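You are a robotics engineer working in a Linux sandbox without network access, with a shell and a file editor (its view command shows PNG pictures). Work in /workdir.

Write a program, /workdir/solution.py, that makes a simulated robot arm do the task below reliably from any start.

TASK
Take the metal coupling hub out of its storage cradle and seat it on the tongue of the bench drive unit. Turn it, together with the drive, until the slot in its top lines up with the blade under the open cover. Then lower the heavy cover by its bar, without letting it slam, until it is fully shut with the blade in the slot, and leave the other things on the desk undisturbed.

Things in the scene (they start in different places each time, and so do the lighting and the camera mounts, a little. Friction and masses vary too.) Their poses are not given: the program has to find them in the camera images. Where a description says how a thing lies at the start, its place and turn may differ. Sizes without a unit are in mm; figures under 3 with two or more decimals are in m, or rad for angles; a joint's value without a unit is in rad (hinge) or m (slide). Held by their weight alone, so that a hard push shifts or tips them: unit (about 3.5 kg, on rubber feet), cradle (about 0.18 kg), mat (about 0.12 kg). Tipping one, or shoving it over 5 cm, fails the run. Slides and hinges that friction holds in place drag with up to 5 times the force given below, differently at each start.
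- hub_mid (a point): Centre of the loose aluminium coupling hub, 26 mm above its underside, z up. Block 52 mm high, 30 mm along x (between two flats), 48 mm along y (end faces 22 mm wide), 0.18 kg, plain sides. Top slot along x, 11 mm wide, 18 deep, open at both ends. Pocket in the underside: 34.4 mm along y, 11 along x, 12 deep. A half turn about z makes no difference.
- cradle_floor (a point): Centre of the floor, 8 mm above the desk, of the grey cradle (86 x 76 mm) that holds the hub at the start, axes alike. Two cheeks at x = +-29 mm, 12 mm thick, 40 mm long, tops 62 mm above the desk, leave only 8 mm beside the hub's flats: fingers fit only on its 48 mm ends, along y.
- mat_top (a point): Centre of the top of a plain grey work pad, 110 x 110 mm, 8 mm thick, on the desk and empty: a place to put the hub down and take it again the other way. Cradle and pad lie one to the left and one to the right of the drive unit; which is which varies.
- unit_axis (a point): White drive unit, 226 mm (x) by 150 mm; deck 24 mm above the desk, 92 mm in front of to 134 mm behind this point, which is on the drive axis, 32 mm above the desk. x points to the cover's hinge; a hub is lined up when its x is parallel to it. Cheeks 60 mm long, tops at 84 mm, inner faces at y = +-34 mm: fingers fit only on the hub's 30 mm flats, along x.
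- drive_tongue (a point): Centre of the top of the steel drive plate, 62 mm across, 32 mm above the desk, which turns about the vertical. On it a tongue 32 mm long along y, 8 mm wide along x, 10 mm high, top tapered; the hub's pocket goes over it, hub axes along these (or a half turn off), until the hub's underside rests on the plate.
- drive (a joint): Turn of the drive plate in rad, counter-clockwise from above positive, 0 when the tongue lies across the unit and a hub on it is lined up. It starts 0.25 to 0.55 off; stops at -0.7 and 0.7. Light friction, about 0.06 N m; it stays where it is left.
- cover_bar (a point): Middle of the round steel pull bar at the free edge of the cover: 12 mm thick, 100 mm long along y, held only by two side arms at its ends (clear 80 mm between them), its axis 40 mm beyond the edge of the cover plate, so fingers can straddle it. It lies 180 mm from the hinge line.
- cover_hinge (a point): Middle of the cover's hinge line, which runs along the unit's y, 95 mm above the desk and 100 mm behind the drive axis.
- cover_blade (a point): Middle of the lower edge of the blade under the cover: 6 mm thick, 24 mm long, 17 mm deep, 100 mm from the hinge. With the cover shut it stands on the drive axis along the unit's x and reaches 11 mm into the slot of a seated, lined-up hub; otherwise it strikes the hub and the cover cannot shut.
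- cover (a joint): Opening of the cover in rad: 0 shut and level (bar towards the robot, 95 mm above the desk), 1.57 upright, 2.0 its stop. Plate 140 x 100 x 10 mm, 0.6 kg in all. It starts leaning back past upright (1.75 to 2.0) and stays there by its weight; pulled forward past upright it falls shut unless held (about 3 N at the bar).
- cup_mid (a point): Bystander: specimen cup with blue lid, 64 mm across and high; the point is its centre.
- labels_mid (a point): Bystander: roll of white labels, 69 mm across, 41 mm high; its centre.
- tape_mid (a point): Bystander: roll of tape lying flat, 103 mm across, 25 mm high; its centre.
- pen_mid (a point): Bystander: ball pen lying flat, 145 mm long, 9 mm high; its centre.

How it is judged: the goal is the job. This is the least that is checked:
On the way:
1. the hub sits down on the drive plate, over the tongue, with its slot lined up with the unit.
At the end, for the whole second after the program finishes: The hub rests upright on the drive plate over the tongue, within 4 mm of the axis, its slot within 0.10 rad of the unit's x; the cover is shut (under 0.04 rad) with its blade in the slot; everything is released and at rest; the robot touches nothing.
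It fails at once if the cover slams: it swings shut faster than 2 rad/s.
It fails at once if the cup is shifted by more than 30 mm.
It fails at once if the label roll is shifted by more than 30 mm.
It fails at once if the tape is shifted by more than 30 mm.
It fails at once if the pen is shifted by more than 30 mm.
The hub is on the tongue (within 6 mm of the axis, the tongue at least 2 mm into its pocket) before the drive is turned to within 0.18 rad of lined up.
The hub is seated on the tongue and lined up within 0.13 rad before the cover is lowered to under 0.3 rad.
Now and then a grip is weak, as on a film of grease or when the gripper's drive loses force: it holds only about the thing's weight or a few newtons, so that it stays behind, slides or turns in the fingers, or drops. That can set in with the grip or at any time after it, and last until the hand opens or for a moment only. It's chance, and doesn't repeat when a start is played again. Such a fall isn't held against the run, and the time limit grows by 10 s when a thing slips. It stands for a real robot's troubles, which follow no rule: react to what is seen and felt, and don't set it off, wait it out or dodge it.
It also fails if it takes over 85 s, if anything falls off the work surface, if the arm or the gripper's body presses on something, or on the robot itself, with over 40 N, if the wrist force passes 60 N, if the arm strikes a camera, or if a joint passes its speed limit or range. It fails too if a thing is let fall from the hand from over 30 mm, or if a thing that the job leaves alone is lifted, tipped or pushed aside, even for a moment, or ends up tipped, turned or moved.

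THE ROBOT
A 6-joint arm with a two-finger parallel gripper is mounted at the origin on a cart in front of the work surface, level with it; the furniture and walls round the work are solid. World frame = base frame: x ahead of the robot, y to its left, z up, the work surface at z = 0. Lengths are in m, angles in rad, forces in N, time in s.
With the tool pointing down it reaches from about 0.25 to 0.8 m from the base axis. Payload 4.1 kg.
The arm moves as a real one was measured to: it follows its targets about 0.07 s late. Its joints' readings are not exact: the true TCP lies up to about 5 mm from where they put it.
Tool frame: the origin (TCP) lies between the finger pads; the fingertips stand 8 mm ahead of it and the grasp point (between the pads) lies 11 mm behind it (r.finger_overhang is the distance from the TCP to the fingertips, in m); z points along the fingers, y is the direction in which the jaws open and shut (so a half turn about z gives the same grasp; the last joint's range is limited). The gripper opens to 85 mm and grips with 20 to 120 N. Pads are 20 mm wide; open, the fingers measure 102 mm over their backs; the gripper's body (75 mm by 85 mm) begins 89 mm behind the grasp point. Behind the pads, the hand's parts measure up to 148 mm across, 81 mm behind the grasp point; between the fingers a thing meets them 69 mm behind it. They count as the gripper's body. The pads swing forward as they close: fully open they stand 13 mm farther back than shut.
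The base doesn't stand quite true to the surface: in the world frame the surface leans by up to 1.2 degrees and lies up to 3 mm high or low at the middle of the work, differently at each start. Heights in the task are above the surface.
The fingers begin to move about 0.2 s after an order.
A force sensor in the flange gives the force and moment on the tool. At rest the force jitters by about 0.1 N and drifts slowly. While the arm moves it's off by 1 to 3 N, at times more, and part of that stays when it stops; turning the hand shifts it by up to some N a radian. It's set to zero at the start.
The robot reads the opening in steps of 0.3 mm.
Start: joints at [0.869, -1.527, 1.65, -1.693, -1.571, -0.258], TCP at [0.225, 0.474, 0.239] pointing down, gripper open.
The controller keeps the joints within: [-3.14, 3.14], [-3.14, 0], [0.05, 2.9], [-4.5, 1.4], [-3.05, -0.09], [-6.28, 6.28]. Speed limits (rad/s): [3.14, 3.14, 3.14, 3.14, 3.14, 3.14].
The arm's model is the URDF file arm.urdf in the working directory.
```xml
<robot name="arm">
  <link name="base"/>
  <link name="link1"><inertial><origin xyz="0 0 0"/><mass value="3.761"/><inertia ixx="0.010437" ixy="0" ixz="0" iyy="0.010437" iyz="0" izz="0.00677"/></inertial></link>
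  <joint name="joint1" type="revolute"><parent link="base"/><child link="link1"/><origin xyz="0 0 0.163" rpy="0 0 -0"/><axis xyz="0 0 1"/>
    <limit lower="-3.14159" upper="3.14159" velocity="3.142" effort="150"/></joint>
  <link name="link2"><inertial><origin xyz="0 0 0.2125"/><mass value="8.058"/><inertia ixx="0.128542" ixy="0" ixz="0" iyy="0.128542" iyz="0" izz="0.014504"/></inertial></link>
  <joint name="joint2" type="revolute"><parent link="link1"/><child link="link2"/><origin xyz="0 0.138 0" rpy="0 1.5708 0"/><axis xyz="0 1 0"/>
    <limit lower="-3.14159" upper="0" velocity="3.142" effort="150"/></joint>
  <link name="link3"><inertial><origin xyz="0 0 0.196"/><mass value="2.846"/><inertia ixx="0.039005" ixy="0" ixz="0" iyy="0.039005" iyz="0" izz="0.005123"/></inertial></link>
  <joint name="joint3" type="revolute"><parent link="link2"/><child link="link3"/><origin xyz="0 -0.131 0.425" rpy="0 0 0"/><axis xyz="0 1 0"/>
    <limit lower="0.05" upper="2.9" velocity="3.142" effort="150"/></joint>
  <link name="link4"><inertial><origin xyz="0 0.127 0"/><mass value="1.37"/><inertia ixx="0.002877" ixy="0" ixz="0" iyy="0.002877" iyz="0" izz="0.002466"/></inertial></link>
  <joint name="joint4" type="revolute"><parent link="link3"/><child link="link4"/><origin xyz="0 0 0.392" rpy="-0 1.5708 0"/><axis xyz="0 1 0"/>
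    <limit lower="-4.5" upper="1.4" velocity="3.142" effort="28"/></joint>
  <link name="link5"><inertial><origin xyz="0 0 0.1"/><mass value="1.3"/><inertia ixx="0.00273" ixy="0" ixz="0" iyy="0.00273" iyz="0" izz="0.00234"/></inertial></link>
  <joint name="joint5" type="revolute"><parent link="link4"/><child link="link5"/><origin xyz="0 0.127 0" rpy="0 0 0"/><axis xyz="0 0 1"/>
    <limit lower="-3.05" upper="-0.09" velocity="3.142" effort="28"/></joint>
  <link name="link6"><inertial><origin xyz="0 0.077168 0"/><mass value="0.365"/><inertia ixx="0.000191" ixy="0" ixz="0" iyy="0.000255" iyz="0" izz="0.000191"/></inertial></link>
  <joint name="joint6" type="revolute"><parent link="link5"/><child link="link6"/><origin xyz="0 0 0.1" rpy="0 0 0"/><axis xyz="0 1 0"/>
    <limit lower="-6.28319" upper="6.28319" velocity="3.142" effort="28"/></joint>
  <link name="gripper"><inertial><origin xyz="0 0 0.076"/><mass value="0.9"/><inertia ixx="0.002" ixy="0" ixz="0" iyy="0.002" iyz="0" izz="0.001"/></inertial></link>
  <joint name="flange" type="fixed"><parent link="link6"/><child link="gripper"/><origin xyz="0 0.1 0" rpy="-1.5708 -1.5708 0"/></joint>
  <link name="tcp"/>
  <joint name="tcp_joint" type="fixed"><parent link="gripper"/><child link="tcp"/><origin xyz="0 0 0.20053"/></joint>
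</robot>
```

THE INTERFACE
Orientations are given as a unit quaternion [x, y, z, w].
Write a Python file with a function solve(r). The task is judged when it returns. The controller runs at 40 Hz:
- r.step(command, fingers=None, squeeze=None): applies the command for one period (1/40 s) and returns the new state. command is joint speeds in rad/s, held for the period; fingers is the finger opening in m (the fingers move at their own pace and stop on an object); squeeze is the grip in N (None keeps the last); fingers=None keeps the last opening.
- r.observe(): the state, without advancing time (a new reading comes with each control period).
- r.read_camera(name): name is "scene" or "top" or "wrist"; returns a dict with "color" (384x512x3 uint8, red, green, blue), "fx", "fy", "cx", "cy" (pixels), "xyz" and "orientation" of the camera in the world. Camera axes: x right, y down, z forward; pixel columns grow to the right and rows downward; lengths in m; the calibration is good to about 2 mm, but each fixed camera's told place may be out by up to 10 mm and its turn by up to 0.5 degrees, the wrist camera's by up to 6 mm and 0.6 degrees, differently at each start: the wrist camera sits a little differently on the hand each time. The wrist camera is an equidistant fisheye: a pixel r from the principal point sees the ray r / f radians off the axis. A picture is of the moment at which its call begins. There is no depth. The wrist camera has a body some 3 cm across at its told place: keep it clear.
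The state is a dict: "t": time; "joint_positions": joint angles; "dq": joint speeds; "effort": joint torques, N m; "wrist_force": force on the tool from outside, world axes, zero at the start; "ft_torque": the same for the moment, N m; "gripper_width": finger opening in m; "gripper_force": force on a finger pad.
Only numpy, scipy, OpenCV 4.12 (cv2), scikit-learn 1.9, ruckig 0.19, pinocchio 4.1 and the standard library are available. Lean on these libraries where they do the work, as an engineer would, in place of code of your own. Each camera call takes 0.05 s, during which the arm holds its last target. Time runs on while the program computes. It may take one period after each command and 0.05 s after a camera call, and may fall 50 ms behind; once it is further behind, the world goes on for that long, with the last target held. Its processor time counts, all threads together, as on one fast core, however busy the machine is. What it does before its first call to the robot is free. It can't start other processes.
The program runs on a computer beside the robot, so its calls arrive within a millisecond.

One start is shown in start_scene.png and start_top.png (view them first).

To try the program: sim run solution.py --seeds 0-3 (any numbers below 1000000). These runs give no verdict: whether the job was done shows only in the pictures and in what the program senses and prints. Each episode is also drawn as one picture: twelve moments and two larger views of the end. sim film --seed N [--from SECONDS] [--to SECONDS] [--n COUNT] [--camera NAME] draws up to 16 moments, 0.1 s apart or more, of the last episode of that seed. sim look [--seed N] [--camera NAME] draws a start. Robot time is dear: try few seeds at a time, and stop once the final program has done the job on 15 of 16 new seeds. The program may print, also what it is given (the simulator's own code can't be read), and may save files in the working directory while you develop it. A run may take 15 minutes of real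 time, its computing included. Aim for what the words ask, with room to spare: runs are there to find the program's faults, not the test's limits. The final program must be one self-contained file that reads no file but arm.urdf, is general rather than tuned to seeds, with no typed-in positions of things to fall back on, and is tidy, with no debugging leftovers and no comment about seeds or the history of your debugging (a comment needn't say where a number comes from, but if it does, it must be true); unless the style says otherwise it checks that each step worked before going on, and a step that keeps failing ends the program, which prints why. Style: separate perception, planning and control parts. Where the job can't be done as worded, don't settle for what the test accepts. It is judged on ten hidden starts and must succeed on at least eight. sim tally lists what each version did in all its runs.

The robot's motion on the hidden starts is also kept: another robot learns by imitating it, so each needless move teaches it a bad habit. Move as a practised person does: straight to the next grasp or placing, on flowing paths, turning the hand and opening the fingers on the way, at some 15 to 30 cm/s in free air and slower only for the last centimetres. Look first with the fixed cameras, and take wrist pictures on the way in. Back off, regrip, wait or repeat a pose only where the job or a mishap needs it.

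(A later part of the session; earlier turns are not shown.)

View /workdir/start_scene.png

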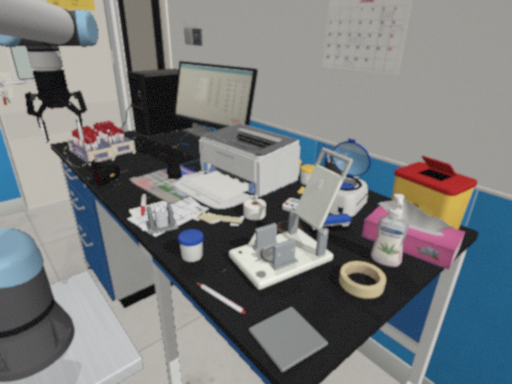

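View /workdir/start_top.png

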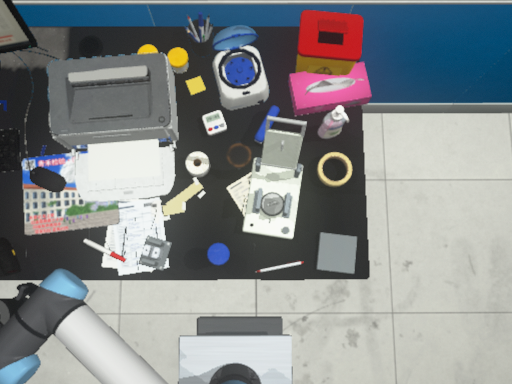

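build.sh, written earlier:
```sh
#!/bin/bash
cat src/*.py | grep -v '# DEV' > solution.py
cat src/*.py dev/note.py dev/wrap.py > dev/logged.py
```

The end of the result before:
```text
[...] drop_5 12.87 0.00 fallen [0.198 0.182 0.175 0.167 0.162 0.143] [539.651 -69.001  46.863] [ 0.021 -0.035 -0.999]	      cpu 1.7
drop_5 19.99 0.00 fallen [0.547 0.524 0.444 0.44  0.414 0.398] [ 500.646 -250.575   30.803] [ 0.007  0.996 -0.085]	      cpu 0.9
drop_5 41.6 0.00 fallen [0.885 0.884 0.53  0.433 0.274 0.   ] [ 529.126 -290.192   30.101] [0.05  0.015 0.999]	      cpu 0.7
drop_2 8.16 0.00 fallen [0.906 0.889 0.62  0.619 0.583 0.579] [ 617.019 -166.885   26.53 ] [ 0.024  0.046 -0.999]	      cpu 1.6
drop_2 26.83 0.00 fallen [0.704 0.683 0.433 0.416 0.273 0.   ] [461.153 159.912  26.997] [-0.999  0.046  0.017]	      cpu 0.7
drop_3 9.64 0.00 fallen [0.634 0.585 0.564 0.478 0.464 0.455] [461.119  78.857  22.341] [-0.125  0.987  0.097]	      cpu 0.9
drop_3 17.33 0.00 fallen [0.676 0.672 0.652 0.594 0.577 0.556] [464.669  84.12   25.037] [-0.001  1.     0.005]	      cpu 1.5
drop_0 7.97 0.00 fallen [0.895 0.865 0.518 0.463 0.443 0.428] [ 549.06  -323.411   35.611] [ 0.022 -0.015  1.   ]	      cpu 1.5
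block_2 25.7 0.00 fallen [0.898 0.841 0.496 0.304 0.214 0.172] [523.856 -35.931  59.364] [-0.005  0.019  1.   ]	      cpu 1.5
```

```bash
cd /workdir; PYTHONPATH=dev python3 - <<'E'
from ed import Ed
with Ed('1_perception.py') as e:
    e.between("def agreement","def refine",'''def agreement(view, shape, pose, screens):
    """How well the picture's edges, however faint, run along the shape's; at most 1."""
    edges = placed(view.visible_edges(shape, pose, screens), pose)
    if len(edges) < 20:
        return 0.0
    pixels, normals, _, _ = view.edge_profiles(edges, 0)
    along = normals[:, ::-1] * (1, -1)
    steps = np.array([-1, 0, 1])[:, None]
    patch = pixels[:, None, None] + steps[:, None] * normals[:, None, None] + steps * along[:, None, None]
    light = np.log(view.sample(patch.reshape(-1, 9, 2))).reshape(-1, 3, 3)
    over, beside = (light[:, 2] - light[:, 0]).mean(1), (light[..., 2] - light[..., 0]).mean(1)
    return np.sum(over ** 2 / (over ** 2 + (K1 * beside) ** 2 + K2 ** 2)) / max(len(edges), 50)


''')
    e.sub("match.score * agreement(views, FALLEN_HUB, match.pose, fixtures))","np.mean([agreement(view, FALLEN_HUB, match.pose, fixtures)\n                                          for view in views]))")
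E
i=0; for k in "3,0.015" "6,0.015" "6,0.03"; do i=$((i+1)); (echo "K1,K2=$k"; cat dev/t6.py) > /tmp/t$i.py; OMP_NUM_THREADS=1 python3 /tmp/t$i.py | grep fallen | sed -E 's/0.00 fallen (\[[^ ]+)[^]]*/\1/' > /tmp/o$i & done; wait; for i in 1 2 3; do cat /tmp/o$i; echo; done
```

```text
drop_8 7.13 [0.644] [407.868 -29.745  48.78 ] [0.007 1.    0.018]
drop_8 14.38 [0.605] [396.947 215.813  22.766] [-0.011  1.    -0.004]
drop_8 21.82 [0.695] [407.71  -29.082  50.498] [ 0.048  0.995 -0.088]
drop_8 29.84 [0.533] [575.789 134.501 -10.637] [-0.068  0.853 -0.517]
drop_17 6.99 [0.329] [582.38   -5.239  58.146] [-0.012  0.998 -0.066]
drop_17 14.26 [0.868] [483.234 141.913  40.239] [ 0.002 -0.028 -1.   ]
drop_17 34.62 [0.769] [ 567.37  -312.815   32.642] [ 0.051  0.989 -0.141]
drop_17 51.97 [0.78] [ 563.479 -321.445   31.779] [0.112 0.993 0.047]
drop_7 15.02 [0.803] [448.077  63.997  61.002] [0.008 0.031 0.999]
drop_5 12.87 [0.288] [ 514.417 -200.989   26.019] [0.039 0.293 0.955]
drop_5 19.99 [0.731] [ 500.336 -251.78    29.519] [-0.005  1.     0.013]
drop_5 41.6 [0.874] [ 528.26  -289.694   30.162] [0.01  0.016 1.   ]
drop_2 8.16 [0.665] [ 623.123 -168.376   26.623] [ 0.031  0.024 -0.999]
drop_2 26.83 [0.804] [461.476 160.019  27.122] [-0.997  0.072  0.019]
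drop_3 9.64 [0.773] [461.119  78.857  22.341] [-0.125  0.987  0.097]
drop_3 17.33 [0.861] [466.558  81.501  24.594] [-0.006  0.989 -0.147]
drop_0 7.97 [0.841] [ 549.23  -324.007   35.453] [ 0.016 -0.037  0.999]
block_2 25.7 [0.886] [523.856 -35.931  59.364] [-0.005  0.019  1.   ]

drop_8 7.13 [0.522] [407.868 -29.745  48.78 ] [0.007 1.    0.018]
drop_8 14.38 [0.494] [397.894 213.009  24.943] [0.073 0.997 0.02 ]
drop_8 21.82 [0.595] [407.71  -29.082  50.498] [ 0.048  0.995 -0.088]
drop_8 29.84 [0.464] [575.789 134.501 -10.637] [-0.068  0.853 -0.517]
drop_17 6.99 [0.287] [582.38   -5.239  58.146] [-0.012  0.998 -0.066]
drop_17 14.26 [0.794] [483.784 142.082  40.051] [ 0.026 -0.03  -0.999]
drop_17 34.62 [0.712] [ 566.162 -315.015   31.714] [-0.051  0.998  0.021]
drop_17 51.97 [0.729] [ 563.479 -321.445   31.779] [0.112 0.993 0.047]
drop_7 15.02 [0.656] [448.077  63.997  61.002] [0.008 0.031 0.999]
drop_5 12.87 [0.199] [ 514.417 -200.989   26.019] [0.039 0.293 0.955]
drop_5 19.99 [0.636] [ 500.336 -251.78    29.519] [-0.005  1.     0.013]
drop_5 41.6 [0.755] [ 528.26  -289.694   30.162] [0.01  0.016 1.   ]
drop_2 8.16 [0.83] [ 616.206 -166.688   26.28 ] [ 0.025  0.02  -0.999]
drop_2 26.83 [0.731] [461.476 160.019  27.122] [-0.997  0.072  0.019]
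drop_3 9.64 [0.687] [461.119  78.857  22.341] [-0.125  0.987  0.097]
drop_3 17.33 [0.786] [466.558  81.501  24.594] [-0.006  0.989 -0.147]
drop_0 7.97 [0.729] [ 549.23  -324.007   35.453] [ 0.016 -0.037  0.999]
block_2 25.7 [0.779] [523.856 -35.931  59.364] [-0.005  0.019  1.   ]

drop_8 7.13 [0.495] [407.868 -29.745  48.78 ] [0.007 1.    0.018]
drop_8 14.38 [0.471] [397.894 213.009  24.943] [0.073 0.997 0.02 ]
drop_8 21.82 [0.567] [407.71  -29.082  50.498] [ 0.048  0.995 -0.088]
drop_8 29.84 [0.462] [575.789 134.501 -10.637] [-0.068  0.853 -0.517]
drop_17 6.99 [0.274] [582.38   -5.239  58.146] [-0.012  0.998 -0.066]
drop_17 14.26 [0.78] [483.784 142.082  40.051] [ 0.026 -0.03  -0.999]
drop_17 34.62 [0.697] [ 566.162 -315.015   31.714] [-0.051  0.998  0.021]
drop_17 51.97 [0.714] [ 563.479 -321.445   31.779] [0.112 0.993 0.047]
drop_7 15.02 [0.65] [448.077  63.997  61.002] [0.008 0.031 0.999]
drop_5 12.87 [0.182] [ 514.417 -200.989   26.019] [0.039 0.293 0.955]
drop_5 19.99 [0.626] [ 500.336 -251.78    29.519] [-0.005  1.     0.013]
drop_5 41.6 [0.749] [ 528.26  -289.694   30.162] [0.01  0.016 1.   ]
drop_2 8.16 [0.824] [ 616.206 -166.688   26.28 ] [ 0.025  0.02  -0.999]
drop_2 26.83 [0.719] [461.476 160.019  27.122] [-0.997  0.072  0.019]
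drop_3 9.64 [0.677] [461.119  78.857  22.341] [-0.125  0.987  0.097]
drop_3 17.33 [0.776] [466.558  81.501  24.594] [-0.006  0.989 -0.147]
drop_0 7.97 [0.722] [ 549.23  -324.007   35.453] [ 0.016 -0.037  0.999]
block_2 25.7 [0.771] [523.856 -35.931  59.364] [-0.005  0.019  1.   ]
```

```bash
cd /workdir; PYTHONPATH=dev python3 - <<'E'
from ed import Ed
with Ed('1_perception.py') as e:
    e.between("    along = normals[:, ::-1]","    over, beside",'''    steps = np.array(list(product((-1, 0, 1), repeat=2)))
    patches = pixels[:, None] + steps @ np.stack([normals, normals[:, ::-1] * (1, -1)], axis=1)
    light = np.log(view.sample(patches)).reshape(-1, 3, 3)
''')
    e.sub("K1","6");e.sub("K2","0.015")
    e.sub('''unit, cradle):
    """The hub anywhere''','''unit, cradle, bystanders):
    """The hub anywhere''')
    e.between("    def sunk","    fits = [M",'''    def possible(hub):
        points, middle = placed(FALLEN_HUB.edges[::2], hub)[:, :3], hub.act(HUB_MIDDLE)
        return (middle[2] > spot[2] + 5 * MM
                and all(shape.distance(pose, points) > -4.5 * MM for shape, pose in fixtures)
                and all(shape.distance(pose, middle[None]) > 0 for shape, pose in bystanders))

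    def settle(guess):
        hub = refine(views, FALLEN_HUB, guess, TUMBLED, fixtures, reaches=(4, 2.5, 1.5)).pose
        score = np.mean([agreement(view, FALLEN_HUB, hub, fixtures) for view in views])
        return Match(hub, score if possible(hub) else 0.0)

''')
    e.between("        fits += [settle(match.pose) for",'    note("fallen"','''        fits += map(settle, [match.pose for match in rough if possible(match.pose)][:5])
    # It may lean on something.
    fits += [settle(match.pose * about_middle(turn(axis, lean)))
             for match in ranked(fits)[:2] for axis in "xyz" for lean in (-0.3, 0.3)]
''')
with Ed('0_head.py') as e: e.sub("from itertools","from functools import cached_property\nfrom itertools")
with Ed('4_job.py') as e:
    e.sub("    def cover_arc",'''    @cached_property
    def bystanders(self):
        found = find_bystanders(self.top_shot, at_height(level(self.unit), 0.0))
        return [(shape, self.top_error * pose) for shape, pose in found]

    def cover_arc''')
    e.between("        desk = at_height(level","        preferred_yaw = (",'''        obstacles = [(UNIT, self.unit), (CRADLE, self.cradle), (MAT, self.mat),
                     (COVER, cover_pose(self.unit, self.cover_opening)), *self.bystanders]
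''')
    e.sub("        hub = find_fallen_hub(views, spot, self.unit, self.cradle)\n        if hub.score < 0.45","        known = self.unit, self.cradle, self.bystanders\n        hub = find_fallen_hub(views, spot, *known)\n        if hub.score < 0.49")
    e.sub("place, self.unit, self.cradle)\n                            for","place, *known) for")
    e.sub("    def pick_up(self):\n",'    def pick_up(self):\n        """Take the hub from wherever it was found; from above, unless the hand is at it."""\n')
E
dev/build.sh; awk 'length>100{print FILENAME": "FNR": "length}' solution.py
python3 dev/drop.py 4:1:0.0 15:2:0.0 8:1:1.2 18:2:3.75 | grep -v -e ' held ' -e 'on mat' -e ' lined' -e ' cover ' -e drawn| cut -c1-170
```

```text
seed 4: ran (26.75 s, 0.42 s of it while the program computed)
  peaks (forces smoothed over 0.04 s; joint_speed as a share of its limit): {'wrist_N': 17.44, 'joint_speed': 0.57}
    0.00 STEP take_from_cradle
    4.70 grip 44.415 81.331 [-0.556  0.704 11.581]
    4.70 STEP put_on_mat
    put_on_mat: the grip was lost
    5.42 STEP find_hub
    5.72 STEP pick_up
    5.72 grasp 0.008 <[ 430.7 -250.4   40.5] mm [-3136.   182.    -0.] mrad> 1.0
    7.70 grip 44.415 81.353 [-0.487  0.688  9.366]
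    7.70 STEP put_on_mat
    11.55 STEP regrip
    13.20 grip 25.991 79.072 [-0.794 -0.007  9.28 ]
    13.20 STEP seat
    15.07 drive 0.53 12.065 2.585 1.0
    17.15 seat [ 0.842  0.257 15.595] 1.0 <[0.3 0.1 1.2] mm [  5.  -6. 532.] mrad>
    17.15 STEP line_up
    18.93 RELEASED <[ 0.3 -0.   1.5] mm [4. 4. 1.] mrad> 0.001
    19.25 STEP take_bar
    21.52 grip 9.541 31.199 [ 0.421 -0.029  0.425]
    21.52 STEP lower_cover
    24.48 SHUT 0.01 0.0 0.65
seed 15: ran (25.38 s, 0.43 s of it while the program computed)
  peaks (forces smoothed over 0.04 s; joint_speed as a share of its limit): {'wrist_N': 20.0, 'joint_speed': 0.57}
    0.00 STEP take_from_cradle
    3.16 grip 44.744 80.68 [-0.354 -0.555 11.523]
    3.16 STEP put_on_mat
    7.33 STEP regrip
    8.98 grip 25.991 79.826 [-0.223 -0.099  8.007]
    8.98 STEP seat
    seat: the grip was lost
    9.71 STEP find_hub
    9.98 STEP pick_up
    9.98 grasp 0.01 <[ 405.2 -304.1   30.2] mm [2441. 1977.    0.] mrad> 0.0
    12.13 grip 25.991 79.546 [-0.702  0.035  7.388]
    12.13 STEP seat
    13.81 drive 0.33 15.572 3.576 1.0
    15.76 seat [ 0.487 -0.255 15.341] 1.0 <[ 0.3 -0.3  2. ] mm [-19.  12. 330.] mrad>
    15.76 STEP line_up
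    17.31 RELEASED <[-0.8  0.   1.8] mm [-18.  17.   5.] mrad> 0.005
    17.63 STEP take_bar
    19.91 grip 9.541 31.17 [0.165 0.129 0.652]
    19.91 STEP lower_cover
    23.11 SHUT -0.001 0.192 0.6
seed 8: ran (40.48 s, 2.0 s of it while the program computed)
  peaks (forces smoothed over 0.04 s; joint_speed as a share of its limit): {'wrist_N': 21.14, 'joint_speed': 0.76}
    0.00 STEP take_from_cradle
    3.43 grip 44.744 81.828 [-1.065 -0.571 10.061]
    3.43 STEP put_on_mat
    put_on_mat: the grip was lost
    5.38 STEP find_hub
    5.71 STEP search_desk
    7.31 fallen [0.527 0.455 0.398 0.396 0.388 0.361] [409.124 -28.722  51.829] [0.009 1.    0.   ]
    7.31 STEP pick_up
    7.31 grasp 0.01 <[409.1 -28.7  51.2] mm [2938. 1091.    5.] mrad> 0.0
    11.18 grip 25.991 79.548 [-1.609  0.64   9.621]
    11.18 STEP put_on_mat
    15.38 STEP tip_up
    18.56 grip 25.991 80.082 [-0.855  0.025  6.013]
    22.81 STEP find_hub
    23.06 STEP pick_up
    23.06 grasp 0.01 <[ 438.7 -300.1   36.4] mm [2771. 1480.    0.] mrad> 0.0
    26.93 grip 26.32 79.625 [-0.59   0.529  7.459]
    26.93 STEP seat
    28.75 drive 0.42 21.681 2.926 1.0
    30.75 seat [-0.188  0.692 16.497] 1.0 <[0.1 0.  2.1] mm [  -13.    27. -2721.] mrad>
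    30.75 STEP line_up
    32.40 RELEASED <[-0.1  0.5  2.5] mm [   -9.    16. -3140.] mrad> 0.002
    32.73 STEP take_bar
    35.02 grip 9.541 31.185 [ 0.524 -0.421  0.152]
    35.02 STEP lower_cover
    38.20 SHUT 0.002 0.0 0.55
seed 18: ran (24.41 s, 0.48 s of it while the program computed)
  peaks (forces smoothed over 0.04 s; joint_speed as a share of its limit): {'wrist_N': 18.73, 'joint_speed': 0.57}
    0.00 STEP take_from_cradle
    3.46 grip 44.744 80.986 [-1.772 -0.115 10.683]
    3.46 STEP put_on_mat
    7.48 STEP regrip
    9.13 grip 25.991 79.02 [-0.63   0.628  9.716]
    9.13 STEP seat
    10.58 drive 0.46 11.714 3.457 1.0
    12.63 seat [ 0.628 -0.603 15.429] 1.0 <[ 0.2 -0.1  1.3] mm [ 11.   8. 458.] mrad>
    12.63 STEP line_up
    line_up: the grip is too weak to turn the hub
    13.61 STEP find_hub
    13.86 STEP pick_up
    13.86 grasp 0.01 <[ 490.8 -117.    62.1] mm [2049. 2381.    0.] mrad> 0.0
    14.76 grip 25.991 78.992 [-1.542  1.236  9.447]
    14.76 STEP line_up
    16.28 RELEASED <[-1.4  1.3  1.6] mm [-22.  23.  12.] mrad> 0.012
    16.61 STEP take_bar
    18.93 grip 9.541 31.241 [-0.245  0.341  0.448]
    18.93 STEP lower_cover
    22.13 SHUT 0.001 0.133 0.55
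4 run
```

```bash
cd /workdir; PYTHONPATH=dev python3 - <<'E'
from ed import Ed
with Ed('4_job.py') as e:
    e.sub('''        print("Done: the hub is seated and lined up, and the cover is shut.")
''','''        hub = self.unit.inverse() * self.hub
        print(f"Done: hub {np.hypot(*hub.translation[:2]) / MM:.1f} mm off the axis, slot at "
              f"{fold(yaw_of(hub)):.3f} rad, cover shut at {reached:.3f} rad")
''')
E
dev/build.sh; sed -n '1,/^# Control/p' solution.py; grep -n -i -e 'note(' -e seed -e DEV solution.py
```

```text
"""Seat the coupling hub on the drive, line it up and shut the cover.

Perception  fits edge models of the parts to the camera pictures.
Planning    turns the poses of the parts into hand poses and routes.
Control     moves the arm in blended strokes, feels for contact and works the fingers.
Job         runs the steps, checks each one and recovers from slips.
"""
from collections import Counter
from dataclasses import dataclass
from functools import cached_property
from itertools import product

import cv2
import numpy as np
import pinocchio as pin
import ruckig
from scipy.optimize import least_squares
from scipy.spatial.transform import Rotation

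cv2.setNumThreads(1)

MM = 0.001

# Frames: the hub's is the centre of its underside, the cradle's the centre of its floor,
# the mat's the centre of its top, the unit's the centre of the drive plate's top.
HUB_SIZE = np.array([30, 48, 52]) * MM
HUB_MIDDLE = np.array([0, 0, 26]) * MM
FLATS, ENDS = 0, 1                  # the hub axis along which the jaws shut
REST_HEIGHT = 8 * MM                # cradle floor and mat top above the desk
PLATE_HEIGHT = 32 * MM              # drive plate above the desk
TONGUE_HEIGHT = 10 * MM
DRIVE_STOP = 0.7
HINGE = np.array([100, 0, 63]) * MM
BAR_REACH = 180 * MM
BAR_THICKNESS = 12 * MM


class Mishap(Exception):
    """A step went wrong, but may be tried again."""


class GiveUp(Exception):
    """The job cannot go on."""


def shift(x=0.0, y=0.0, z=0.0):
    return pin.SE3(np.eye(3), np.array([x, y, z], float))


def turn(axis, angle):
    return pin.SE3(pin.utils.rotate(axis, float(angle)), np.zeros(3))


def yaw_of(pose):
    return np.arctan2(pose.rotation[1, 0], pose.rotation[0, 0])


def about_middle(motion):
    """The same motion of the hub's frame, made about the hub's middle."""
    return shift(*HUB_MIDDLE) * motion * shift(*-HUB_MIDDLE)


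def resting(spot, attitude):
    """The hub with this attitude, lying on a level surface with its middle over the spot."""
    height = abs(attitude.rotation[2]) @ HUB_SIZE / 2
    return shift(*spot) * shift(z=height) * attitude * shift(*-HUB_MIDDLE)


def fold(angle):
    """The angle nearest to zero among those a whole number of half turns away."""
    return (angle + np.pi / 2) % np.pi - np.pi / 2


# ======================================================================================
# Perception: edge models (sizes in mm)
# ======================================================================================
# An edge sample is a row (point, tangent, signed). A signed edge is brighter on the
# left of its tangent; an unsigned one may be brighter on either side.

def line(start, end, spacing, signed=False):
    start, end = np.array(start, float), np.array(end, float)
    length = np.linalg.norm(end - start)
    count = max(1, int(length / spacing))
    points = start + np.outer((np.arange(count) + 1) / (count + 1), end - start)
    return np.c_[points * MM, np.tile([*(end - start) / length, signed], (count, 1))]


def loop(corners, spacing, signed=False):
    return np.vstack([line(a, b, spacing, signed)
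                      for a, b in zip(corners, corners[1:] + corners[:1])])


def rectangle(x0, x1, y0, y1, z, spacing):
    return loop([(x0, y0, z), (x1, y0, z), (x1, y1, z), (x0, y1, z)], spacing)


def disc(x, y, z, radius, count, bright):
    angle = np.linspace(0, 2 * np.pi, count, endpoint=False)
    radial = np.c_[np.cos(angle), np.sin(angle), np.zeros(count)]
    tangent = np.cross([0, 0, 1 if bright else -1], radial)
    return np.c_[((x, y, z) + radius * radial) * MM, tangent, np.ones(count)]


class Shape:
    """Edge samples of a thing, and boxes (x0, x1, y0, y1, z0, z1) that fill it."""

    def __init__(self, edges=(), boxes=()):
        self.edges = np.vstack([np.empty((0, 7)), *edges])
        self.boxes = np.sort(np.reshape(boxes, (-1, 3, 2))) * MM + [0.2 * MM, -0.2 * MM]

    def hides(self, pose, points, eye):
        """Which world points the thing at this pose hides from the eye."""
        origin = pose.actInv(eye)
        rays = (points - eye) @ pose.rotation + 1e-12
        first, second = ((self.boxes[..., i] - origin) / rays[:, None] for i in (0, 1))
        enter, leave = np.minimum(first, second).max(2), np.maximum(first, second).min(2)
        return ((enter < leave) & (enter < 1) & (leave > 0)).any(1)

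    def distance(self, pose, points):
        """How near the world points come to the thing at this pose; negative inside it."""
        local = ((points - pose.translation) @ pose.rotation)[:, None]
        return np.maximum(self.boxes[..., 0] - local, local - self.boxes[..., 1]).max(2).min()


def placed(edges, pose):
    return np.c_[edges[:, :3] @ pose.rotation.T + pose.translation,
                 edges[:, 3:6] @ pose.rotation.T, edges[:, 6]]


def hub_shape(corners):
    """The upright corners are faint and lie close together, so they can be left out."""
    edges = [rectangle(-5.5, 5.5, -17.2, 17.2, 0, 4)]
    boxes = [(-15, 15, -20, 20, 0, 34)]
    for s in (1, -1):
        edges += [disc(0, s * 14, 52, 2.7, 20, bright=False),
                  line((-15, s * 5.5, 52), (15, s * 5.5, 52), 4),
                  line((-15, s * 5.5, 34), (15, s * 5.5, 34), 6),
                  line((s * 15, -5.5, 34), (s * 15, 5.5, 34), 3),
                  line((s * 15, -20, 0), (s * 15, 20, 0), 4)]
        edges += [line((-11, s * 24, z), (11, s * 24, z), 3) for z in (0, 52)]
        for t in (1, -1):
            edges += [line((t * 15, s * 5.5, 52), (t * 15, s * 20, 52), 3),
                      line((t * 15, s * 5.5, 34), (t * 15, s * 5.5, 52), 4)]
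            if corners:
                edges += [line((t * x, s * y, 0), (t * x, s * y, 52), 6)
                          for x, y in ((15, 20), (11, 24))]
        boxes += [(-15, 15, s * 5.5, s * 20, 0, 52), (-11, 11, s * 5.5, s * 24, 0, 52)]
    return Shape(edges, boxes)


def cradle_shape(holding=None):
    edges = [rectangle(-43, 43, -38, 38, -2.5, 6)]
    boxes = [(-43, 43, -38, 38, -8, -2.5)]
    for s in (1, -1):
        edges += [rectangle(s * 23, s * 35, -20, 20, 51.5, 6)]
        edges += [disc(s * 36, y, 1, 4, 6, bright=True) for y in (30, -30)]
        boxes += [(s * 23, s * 35, -20, 20, 0, 51.5)]
    shape = Shape(edges, boxes)
    if holding:
        shape.edges = np.vstack([shape.edges, holding.edges])
        shape.boxes = np.vstack([shape.boxes, holding.boxes])
    return shape


def unit_shape():
    rim = [(80, 75, -12), (-92, 75, -12), (-92, -75, -12), (80, -75, -12)]
    edges = [line(a, b, 7, signed=True) for a, b in zip(rim, rim[1:])]
    edges += [disc(0, 0, 0, 30.75, 48, bright=True),        # drive plate
              disc(0, 0, -6.3, 35.65, 48, bright=False),    # dark ring round it
              disc(-70.2, 50, -7, 4.6, 12, bright=False),   # lamp
              disc(-70.2, -50.3, -6.5, 11, 16, bright=False)]   # button
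    boxes = [(-92, 134, -75, 75, -32, -12)]
    for s in (1, -1):
        boxes += [(-30, 30, s * 34, s * 46, -12, 52), (88, 112, s * 52, s * 72, -12, 72)]
    return Shape(edges, boxes)


def cover_shape():
    """In the cover's frame: origin on the hinge line, bar along -x. The bar is left out,
    as its outline depends on the viewpoint."""
    edges = [line((-140, -50, z), (-140, 50, z), 10) for z in (5, -5)]
    edges += [line((-140, y, -5), (-10, y, -5), 10) for y in (50, -50)]
    return Shape(edges, [(-140, 0, -50, 50, -5, 5)])


def round_shape(radius, height, hole=None):
    edges = [disc(0, 0, height, radius, 48, bright=True)]
    if hole:
        edges += [disc(0, 0, height, hole, 32, bright=False)]
    halves = [radius * np.array([np.cos(a), np.sin(a)]) for a in np.linspace(0.2, 1.37, 5)]
    return Shape(edges, [(-x, x, -y, y, 0, height) for x, y in halves])


def open_pads_shape():
    """The black faces of the fully open finger pads, in the tool frame."""
    edges = []
    for s in (1, -1):
        y = s * 43.45
        corners = [(10.9, y, -42), (10.9, y, -5), (-10.9, y, -5), (-10.9, y, -42)][::-s]
        edges += [line(a, b, 2.5, signed=True) for a, b in zip(corners, corners[1:])]
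    return Shape(edges)


def fingertip_reach(opening):
    """How far the fingertips stand ahead of the TCP at this opening (both in m)."""
    return (8 - 13 * (opening / (85 * MM)) ** 2) * MM


def hand_shape(opening):
    """Pads, finger links and body, in the tool frame."""
    gap, tip = opening / 2 / MM, fingertip_reach(opening) / MM
    boxes = [(-14, 14, -43, 43, -200, -100), (-38, 38, -43, 43, -200, -135)]
    for s in (1, -1):
        boxes += [(-11, 11, s * gap, s * (gap + 9), tip - 38, tip),
                  (-14, 14, s * gap, s * (gap + 28), tip - 60, tip - 38),
                  (-19, 19, s * max(gap / 2, 15), s * 74, -110, tip - 60)]
    return Shape(boxes=boxes)


HUB = hub_shape(corners=False)
FALLEN_HUB = hub_shape(corners=True)
CRADLE = cradle_shape()
FULL_CRADLE = cradle_shape(holding=HUB)
MAT = Shape([rectangle(-55, 55, -55, 55, -3, 5)], [(-55, 55, -55, 55, -8, -3)])
UNIT = unit_shape()
COVER = cover_shape()
CUP, LABELS, TAPE = round_shape(32, 64), round_shape(34.5, 41, 13), round_shape(51.5, 25, 38)
OPEN_PADS = open_pads_shape()


def cover_pose(unit, opening):
    return unit * shift(*HINGE) * turn("y", opening)


# ======================================================================================
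# Perception: matching models to pictures
# ======================================================================================

SEEN = 0.6                          # score from which a fit is believed


def told_pose(shot):
    return pin.SE3(Rotation.from_quat(shot["orientation"]).as_matrix(), np.array(shot["xyz"]))


class View:
    """One picture with its camera. Screens are (shape, pose) pairs that hide other things."""

    def __init__(self, shot, pose, fisheye=False, screens=()):
        self.pose, self.eye, self.fisheye = pose, pose.translation.copy(), fisheye
        self.screens = list(screens)
        self.focal = np.array([shot["fx"], shot["fy"]])
        self.centre = np.array([shot["cx"], shot["cy"]])
        self.grey = cv2.cvtColor(shot["color"].astype(np.float32), cv2.COLOR_RGB2GRAY) + 40

    def project(self, points):
        local = (points - self.eye) @ self.pose.rotation
        across, depth = local[..., :2], local[..., 2:]
        if not self.fisheye:
            return across / depth * self.focal + self.centre
        radius = np.hypot(local[..., :1], local[..., 1:2]) + 1e-12
        return across * (np.arctan2(radius, depth) / radius) * self.focal + self.centre

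    def sample(self, pixels):
        return cv2.remap(self.grey, pixels.astype(np.float32), None, cv2.INTER_CUBIC,
                         borderMode=cv2.BORDER_REPLICATE)

    def plan(self, frame, half_cells, cell):
        """The picture redrawn on the frame's xy plane: columns along x, rows along y.
        It is on a log scale, on which an edge is about as strong in shadow as in light."""
        x, y = np.meshgrid(*(np.arange(-n, n + 1) * cell for n in half_cells))
        points = np.dstack([x, y]) @ frame.rotation.T[:2] + frame.translation
        return np.log(np.maximum(self.sample(self.project(points)), 1))

    def unhidden(self, points, screens=()):
        pixels = self.project(points)
        seen = ((pixels > 4) & (pixels < np.array(self.grey.shape[::-1]) - 5)).all(1)
        for shape, pose in [*self.screens, *screens]:
            seen &= ~shape.hides(pose, points, self.eye)
        return seen

    def visible_edges(self, shape, pose, screens=()):
        """The shape's edge samples that are in sight and not seen nearly end on."""
        world = placed(shape.edges, pose)
        rays = world[:, :3] - self.eye
        broadside = abs((rays * world[:, 3:6]).sum(1)) < 0.93 * np.linalg.norm(rays, axis=1)
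        return shape.edges[broadside & self.unhidden(world[:, :3], [(shape, pose), *screens])]

    def edge_profiles(self, world, reach):
        """Pixels and normals of edge samples, and the edge strength at offsets along them."""
        pixels = self.project(world[:, :3])
        along = self.project(world[:, :3] + 1e-4 * world[:, 3:6]) - pixels
        normals = along[:, ::-1] * (1, -1) / np.linalg.norm(along, axis=1, keepdims=True)
        offsets = np.arange(-reach - 1, reach + 1.01, 0.25)
        light = self.sample(pixels[:, None] + offsets[:, None] * normals[:, None])
        rise = (light[:, 6:] - light[:, :-6]) / light.mean(1, keepdims=True)
        return pixels, normals, offsets[3:-3], np.where(world[:, 6:] > 0, rise, abs(rise))

    def nearest_edges(self, world, reach):
        """For each edge sample the picture's edge next to it, its normal, and if there is one."""
        pixels, normals, offsets, strength = self.edge_profiles(world, reach)
        inner, offsets = strength[:, 1:-1], offsets[1:-1]
        peaks = (inner >= strength[:, :-2]) & (inner >= strength[:, 2:]) & (inner > 0.025)
        merit = peaks * np.sqrt(abs(inner)) / (1 + (offsets / reach) ** 2)
        return pixels + offsets[merit.argmax(1), None] * normals, normals, peaks.any(1)


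@dataclass
class Match:
    pose: pin.SE3
    score: float

    def sure(self, name, least=SEEN):
        if self.score < least:
            raise Mishap(f"the {name} is not seen where it should be")
        return self.pose


def ranked(matches):
    return sorted(matches, key=lambda match: -match.score)


def best(matches):
    return ranked(matches)[0]


def direction_channels(x, y):
    """A unit vector and its doubled angle, which is blind to the sign of an edge."""
    return np.stack([x, y, x * x - y * y, 2 * x * y], -1)


def score_maps(view, shape, guesses, slide, cell, screens):
    """For each guessed pose, how well its edges match when slid by whole cells in x and y."""
    outlines = [placed(view.visible_edges(shape, guess, screens), guess) for guess in guesses]
    centre = placed(shape.edges, guesses[0])[:, :3].mean(0)

    def on_plan(points):
        rays = points - view.eye
        return (view.eye + rays * (centre[2] - view.eye[2]) / rays[:, 2:] - centre)[:, :2] / cell

    radius = int(abs(on_plan(np.vstack(outlines)[:, :3])).max(initial=0)) + 2
    plan = view.plan(shift(*centre), slide + radius, cell)
    gx, gy = cv2.Sobel(plan, -1, 1, 0, scale=1 / 8), cv2.Sobel(plan, -1, 0, 1, scale=1 / 8)
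    slope = np.hypot(gx, gy) + 1e-9
    field = direction_channels(gx / slope, gy / slope) * (slope / (slope + 0.02))[..., None]

    for edges in outlines:
        spots = on_plan(edges[:, :3])
        along = on_plan(edges[:, :3] + 1e-4 * edges[:, 3:6]) - spots
        along /= np.linalg.norm(along, axis=1, keepdims=True)
        wanted = direction_channels(-along[:, 1], along[:, 0])
        wanted *= np.where(edges[:, 6:] > 0, (1, 1, 0, 0), (0, 0, 1, 1))
        columns, rows = (np.round(spots).astype(int) + radius).T
        template = np.zeros((2 * radius + 1, 2 * radius + 1, 4), np.float32)
        np.add.at(template, (rows, columns), wanted / max(len(edges), 40))
        yield cv2.matchTemplate(field, template, cv2.TM_CCORR)
< truncated lines 357-471 >
... = locate(view, UNIT, guess, 20 * MM, 0.05)
    return match if match.score > SEEN else locate(view, UNIT, guess, 60 * MM, 0.3)


def find_held_hub(view, expected, hand, screens=()):
    """The hub between the fingers. It may have slid or rolled between the pads and twisted
    a little, but the pads keep it from leaning towards either of them."""
    _, jaws, fingers = abs(hand.rotation.T @ expected.rotation).round(1)
    spread = np.r_[[3 * MM] * 3, 1e-4 + 0.01 * jaws + 0.05 * fingers]
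    match = refine([view], HUB, expected, spread, screens)
    if match.score < 0.75:
        middle = hand * shift(*hand.actInv(expected.act(HUB_MIDDLE)))
        guesses = [middle * shift(z=slide) * turn("y", roll) * middle.inverse() * expected
                   for slide in np.arange(-18, 31, 6) * MM for roll in (-0.3, -0.15, 0, 0.15, 0.3)]
        rough = ranked(search([view], HUB, guesses, 8 * MM, 1 * MM, screens))[:3]
        spread[3:] += 0.05 * jaws
        match = best([match] + [refine([view], HUB, m.pose, spread, screens) for m in rough])
    return match


def find_fallen_hub(views, spot, unit, cradle, bystanders):
    """The hub anywhere round a spot on the desk, on any face, from two pictures."""
    fixtures = [(UNIT, unit), (CRADLE, cradle)]
    faces = [(turn("x", 0), np.pi / 2), (turn("x", np.pi), np.pi / 2),
             (turn("x", np.pi / 2), np.pi), (turn("y", np.pi / 2), np.pi)]
    attitudes = [turn("z", yaw) * face for face, limit in faces
                 for yaw in np.arange(-limit, limit, np.pi / 14)]

    def possible(hub):
        points, middle = placed(FALLEN_HUB.edges[::2], hub)[:, :3], hub.act(HUB_MIDDLE)
        return (middle[2] > spot[2] + 5 * MM
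                and all(shape.distance(pose, points) > -4.5 * MM for shape, pose in fixtures)
                and all(shape.distance(pose, middle[None]) > 0 for shape, pose in bystanders))

    def settle(guess):
        hub = refine(views, FALLEN_HUB, guess, TUMBLED, fixtures, reaches=(4, 2.5, 1.5)).pose
        score = np.mean([agreement(view, FALLEN_HUB, hub, fixtures) for view in views])
        return Match(hub, score if possible(hub) else 0.0)

    fits = [Match(shift(*spot), 0.0)]
    near_unit = np.linalg.norm(spot - unit.translation) < 0.2
    for height in (4 * MM, 27 * MM) if near_unit else (4 * MM,):      # desk or mat; deck or plate
        guesses = [resting(spot + (0, 0, height), attitude) for attitude in attitudes]
        rough = ranked(search(views, FALLEN_HUB, guesses, 0.11, 2 * MM))
        fits += map(settle, [match.pose for match in rough if possible(match.pose)][:5])
    # It may lean on something.
    fits += [settle(match.pose * about_middle(turn(axis, lean)))
             for match in ranked(fits)[:2] for axis in "xyz" for lean in (-0.3, 0.3)]
    return best(fits)


def find_bystanders(shot, desk):
    """(shape, pose) of cup, label roll and tape in the top camera's picture."""
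    plain = View(shot, told_pose(shot))
    red, _, blue = cv2.split(shot["color"])
    blueness = View({**shot, "color": cv2.merge([cv2.subtract(blue, red)] * 3)}, plain.pose)
    return [(shape, search([view], shape, [desk], (0.25, 0.4), 3 * MM)[0].pose)
            for view, shape in ((blueness, CUP), (plain, LABELS), (plain, TAPE))]


def find_drive_angle(view, unit, screens=()):
    """Turn of the drive, from the fine lines that run along the tongue: its own edges and
    the plate's brush marks."""
    cell, half = 0.5 * MM, 56
    plan = view.plan(unit, (half, half), cell)
    x, y = np.meshgrid(*[np.arange(-half, half + 1)] * 2)
    # A median filter keeps shadow borders, so taking it away leaves only thin lines.
    grey = cv2.normalize(plan, None, 0, 255, cv2.NORM_MINMAX)
    lines = grey - cv2.medianBlur(np.round(grey).astype(np.uint8), 11)
    inside = np.hypot(x, y) < half
    x, y, lines = x[inside], y[inside], lines[inside]
    points = np.c_[x, y] * cell @ unit.rotation.T[:2] + unit.translation
    seen = view.unhidden(points, [(UNIT, unit), *screens])
    if seen.mean() < 0.3:
        raise Mishap("the drive plate is hidden")
    x, y, lines = x[seen], y[seen], lines[seen]
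    lines = np.tanh(lines / (3 * np.median(abs(lines)) + 1e-6))
    lines -= lines.mean()

    def streakiness(angle):
        strip = np.round(x * np.cos(angle) + y * np.sin(angle)).astype(int) + half
        return np.sum(np.bincount(strip, lines) ** 2 / (np.bincount(strip) + 10))

    angles = np.arange(-DRIVE_STOP, DRIVE_STOP, 0.01)
    scores = np.convolve([streakiness(angle) for angle in angles], np.hanning(7), "same")
    return angles[scores.argmax()]


def find_cover_angle(view, unit, *ranges):
    """The opening within the (low, high) ranges at which bar and plate match best."""
    bar = line((-BAR_REACH / MM, -40, 0), (-BAR_REACH / MM, 40, 0), 5)

    def outline(opening):
        pose = cover_pose(unit, opening)
        x, _, z = pose.actInv(view.eye) + (BAR_REACH, 0, 0)
        aside = np.array([-z, 0, x, 0, 0, 0, 0]) * BAR_THICKNESS / 2 / np.hypot(x, z)
        return placed(np.vstack([COVER.edges, bar + aside, bar - aside]), pose)

    openings = np.concatenate([np.arange(low, high, 0.005) for low, high in ranges])
    strength = view.edge_profiles(np.vstack([outline(angle) for angle in openings]), 0)[3].max(1)
    strength = (strength / (strength + 0.08)).reshape(len(openings), -1)
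    plate, *sides = (part.mean(1) for part in np.hsplit(strength, [-2 * len(bar), -len(bar)]))
    scores = (plate + np.minimum(*sides)) / 2
    if scores.max() < 0.25:
        raise Mishap("the cover is not seen")
    return openings[scores.argmax()]


# ======================================================================================
# Planning
# ======================================================================================

GRIP_DEPTH = 33 * MM                # fingertips below the hub's top
# The hub's underside above the desk: it clears the unit's cheeks even if it slides down
# to the fingertips.
CARRY_HEIGHT = 90 * MM + GRIP_DEPTH
FINGER_ROOM = 16 * MM               # how much wider than a fallen hub the fingers open
BAR_DEPTH = 14 * MM                 # bar's axis behind the TCP


class Kinematics:
    def __init__(self):
        self.model = pin.buildModelFromUrdf("arm.urdf")
        self.data = self.model.createData()
        self.tcp = self.model.getFrameId("tcp")

    def forward(self, joints):
        pin.framesForwardKinematics(self.model, self.data, joints)
        return self.data.oMf[self.tcp].copy()

    def inverse(self, pose, joints):
        """The joint angles for a pose that are next to the given ones; None if out of reach."""
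        for _ in range(40):
            error = pin.log6(self.forward(joints).actInv(pose)).vector
            if np.linalg.norm(error) < 1e-6:
                margin = np.minimum(joints - self.model.lowerPositionLimit,
                                    self.model.upperPositionLimit - joints)
                return joints if margin.min() > 0.05 else None
            jacobian = pin.computeFrameJacobian(self.model, self.data, joints, self.tcp)
            step = np.linalg.solve(jacobian, error)
            joints = joints + step / max(1, abs(step).max() / 0.3)
        return None


def pointing_down(frame, yaw):
    return frame * turn("z", yaw) * turn("x", np.pi)


def at_height(pose, height):
    return shift(z=height - pose.translation[2]) * pose


def level(pose):
    return shift(*pose.translation) * turn("z", yaw_of(pose))


def hub_grasp(hub, across, preferred_yaw):
    """The hand's pose for gripping the upright hub across its flats or ends."""
    jaws = np.pi / 2 if across == FLATS else 0.0
    yaw = preferred_yaw + fold(yaw_of(hub) + jaws - preferred_yaw)
    height = HUB_SIZE[2] - GRIP_DEPTH + fingertip_reach(HUB_SIZE[across])
    return pointing_down(hub * shift(z=height), yaw - yaw_of(hub))


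def cradle_grasp(hub, unit, mount):
    """The grasp on the hub's ends with the camera ahead, unless that is close to the cover."""
    grasp = hub_grasp(hub, ENDS, yaw_of(unit))
    x, y, _ = unit.actInv((grasp * mount).translation)
    return grasp * turn("z", np.pi) if x > 70 * MM and abs(y) < 90 * MM else grasp


def is_upright(hub):
    return hub.rotation[2, 2] > 0.8


def is_seated(hub, unit):
    """Whether the hub stands on the drive plate, which it can only do over the tongue."""
    x, y, z = unit.actInv(hub.translation)
    return np.hypot(x, y) < 3.5 * MM and abs(z) < 5 * MM and hub.rotation[2, 2] > 0.995


def swept_by_hand(opening):
    """Points, in the tool frame, that fill the hand along the last of its way in."""
    lattice = np.array(list(product(np.linspace(0, 1, 4), repeat=3)))
    points = np.vstack([box[:, 0] + lattice * np.ptp(box, axis=1)
                        for box in hand_shape(opening).boxes])
    return np.vstack([points - (0, 0, back * MM) for back in (-6, 20, 45)])


def grasp_from_above(hub, obstacles, preferred_yaw):
    """The grasp on a fallen hub that leaves the hand the most room, and the hub axis
    along which its jaws shut. The flats of an upright hub save a regrip."""
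    middle = hub.act(HUB_MIDDLE)
    near = [(shape, pose) for shape, pose in obstacles if shape.distance(pose, middle[None]) < 0.1]
    options = []
    for across in np.flatnonzero(abs(hub.rotation[2]) < 0.6):
        points = swept_by_hand(HUB_SIZE[across] + FINGER_ROOM)
        for sense, lean, shallow in product((1, -1), (0, -0.3, 0.3), (0, 8 * MM, 16 * MM)):
            jaws = sense * hub.rotation[:, across]
            ahead = np.cross(jaws, (0, 0, -1))
            ahead /= np.linalg.norm(ahead)
            grasp = pin.SE3(np.c_[ahead, jaws, np.cross(ahead, jaws)], middle)
            if np.cos(yaw_of(grasp) - preferred_yaw) < 0:
                continue
            half = abs(grasp.rotation[:, 2] @ hub.rotation) @ HUB_SIZE / 2
            past_middle = min(half - 11 * MM, 7 * MM) - shallow
            if half + past_middle < 14 * MM:
                continue
            reach = fingertip_reach(HUB_SIZE[across])
            grasp = grasp * turn("y", lean) * shift(z=past_middle - reach)
            hand = points @ grasp.rotation.T + grasp.translation
            room = min((shape.distance(pose, hand) for shape, pose in near), default=1.0)
            merit = min(room, 8 * MM) - 0.2 * shallow - 8 * MM * abs(lean) - 10 * MM * abs(jaws[2])
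            merit += (2 * MM, 0, -2 * MM)[across]
            if room > 0:
                options.append((merit, grasp, across))
    if not options:
        raise Mishap("the fingers have no room round the hub")
    return max(options, key=lambda option: option[0])[1:]


def tipping_frame(mat, unit):
    """On the mat, with x pointing round the robot's base away from the unit: the side to
    which the hand can lean freely."""
    (x, y, _), (unit_x, unit_y, _) = mat.translation, unit.translation
    bearing = np.arctan2(y, x)
    away = np.sign(bearing - np.arctan2(unit_y, unit_x))
    return shift(*mat.translation) * turn("z", bearing + away * np.pi / 2)


def tipping_grasp(hub, frame):
    """A grasp that leans 45 degrees to the frame's x, and the hub axis of its jaws. Half a
    turn of the wrist then brings to the top whatever face of the hub looks that way."""
    sideways = frame.rotation[:, 1] @ hub.rotation
    across = abs(sideways).argmax()
    x, y, _ = hub.rotation[:, across] * np.sign(sideways[across])
    middle = shift(*hub.act(HUB_MIDDLE)) * shift(z=4 * MM) * turn("z", np.arctan2(-x, y))
    return pointing_down(middle * turn("y", np.pi / 4), np.pi) * shift(z=-1 * MM), across


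def mat_placing(hand, held, mat, unit):
    """The hand's pose that lays the held hub on the mat on its lowest face: if upright,
    turned like the unit, or else ready to be tipped up."""
    hub = hand * held
    axis = abs(hub.rotation[2]).argmax()
    up = hub.rotation[:, axis] * np.sign(hub.rotation[2, axis])
    levelling = Rotation.align_vectors([(0, 0, 1)], [up])[0].as_matrix()
    attitude = pin.SE3(levelling @ hub.rotation, np.zeros(3))
    if is_upright(attitude):
        yaw = fold(yaw_of(unit) - yaw_of(attitude))
    elif axis == 2:
        yaw = fold(2 * (yaw_of(tipping_frame(mat, unit)) - yaw_of(attitude))) / 2
    else:
        x, y, _ = attitude.rotation[:, 2]
        yaw = yaw_of(tipping_frame(mat, unit)) - np.arctan2(y, x)
    return resting(mat.translation, turn("z", yaw) * attitude) * held.inverse()


def search_poses(unit, spot, hand):
    """Two hand poses, clear of the cover, from which the camera looks down on a spot;
    the one nearer to the hand first."""
    x, y, _ = level(unit).actInv(spot)
    poses = [pointing_down(level(unit) * shift(min(x - 80 * MM, 0), y + side, 0.13), 0)
             for side in (45 * MM, -45 * MM)]
    return sorted(poses, key=lambda pose: np.linalg.norm(pose.translation - hand.translation))


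def route(unit, start, end):
    """Waypoints from start to end: straight, or bent to pass in front of the open cover."""
    front, half_width = 15 * MM, 130 * MM
    here, there = unit.actInv(start.translation), unit.actInv(end.translation)
    first_y, waypoints = here[1], []
    for y in np.sign(here[1] - there[1]) * np.array([half_width, -half_width]):
        if (here[1] - y) * (there[1] - y) < 0:
            crossing = here + (there - here) * (y - here[1]) / (there[1] - here[1])
            if crossing[0] > front:
                here = np.array([front, y, crossing[2]])
                between = pin.SE3.Interpolate(start, end, (y - first_y) / (there[1] - first_y))
                waypoints.append(pin.SE3(between.rotation, unit.act(here)))
    return waypoints + [end]


class CoverArc:
    """Hand poses that hold the bar at each opening. The hand leans ever more as the cover
    comes down, so that one finger stays under the bar and carries it even without friction."""

    def __init__(self, unit, camera_side, kinematics, joints):
        self.unit, self.camera_side = unit, camera_side
        for lean in np.arange(0.65, 0.25, -0.05):
            self.last_lean = lean
            folded = kinematics.inverse(self.grasp(0.0), joints)
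            if folded is not None and folded[2] < 2.68:     # keeps the wrist off the shoulder
                break

    def bar(self, opening):
        return cover_pose(self.unit, opening) * shift(x=-BAR_REACH)

    def grasp(self, opening):
        lean = np.interp(opening, (0.0, 2.0), (self.last_lean, 0.25))
        frame = pin.SE3(self.unit.rotation, self.bar(opening).translation) * turn("y", -lean)
        return pointing_down(frame, self.camera_side * np.pi / 2) * shift(z=BAR_DEPTH)

    def approach(self, opening):
        """Waypoints up the front of the open cover and over its bar."""
        above = self.grasp(opening) * shift(z=-45 * MM)
        return [shift(*self.unit.rotation @ (-65 * MM, 0, 5 * MM)) * above, above]


# ======================================================================================
# Control
```

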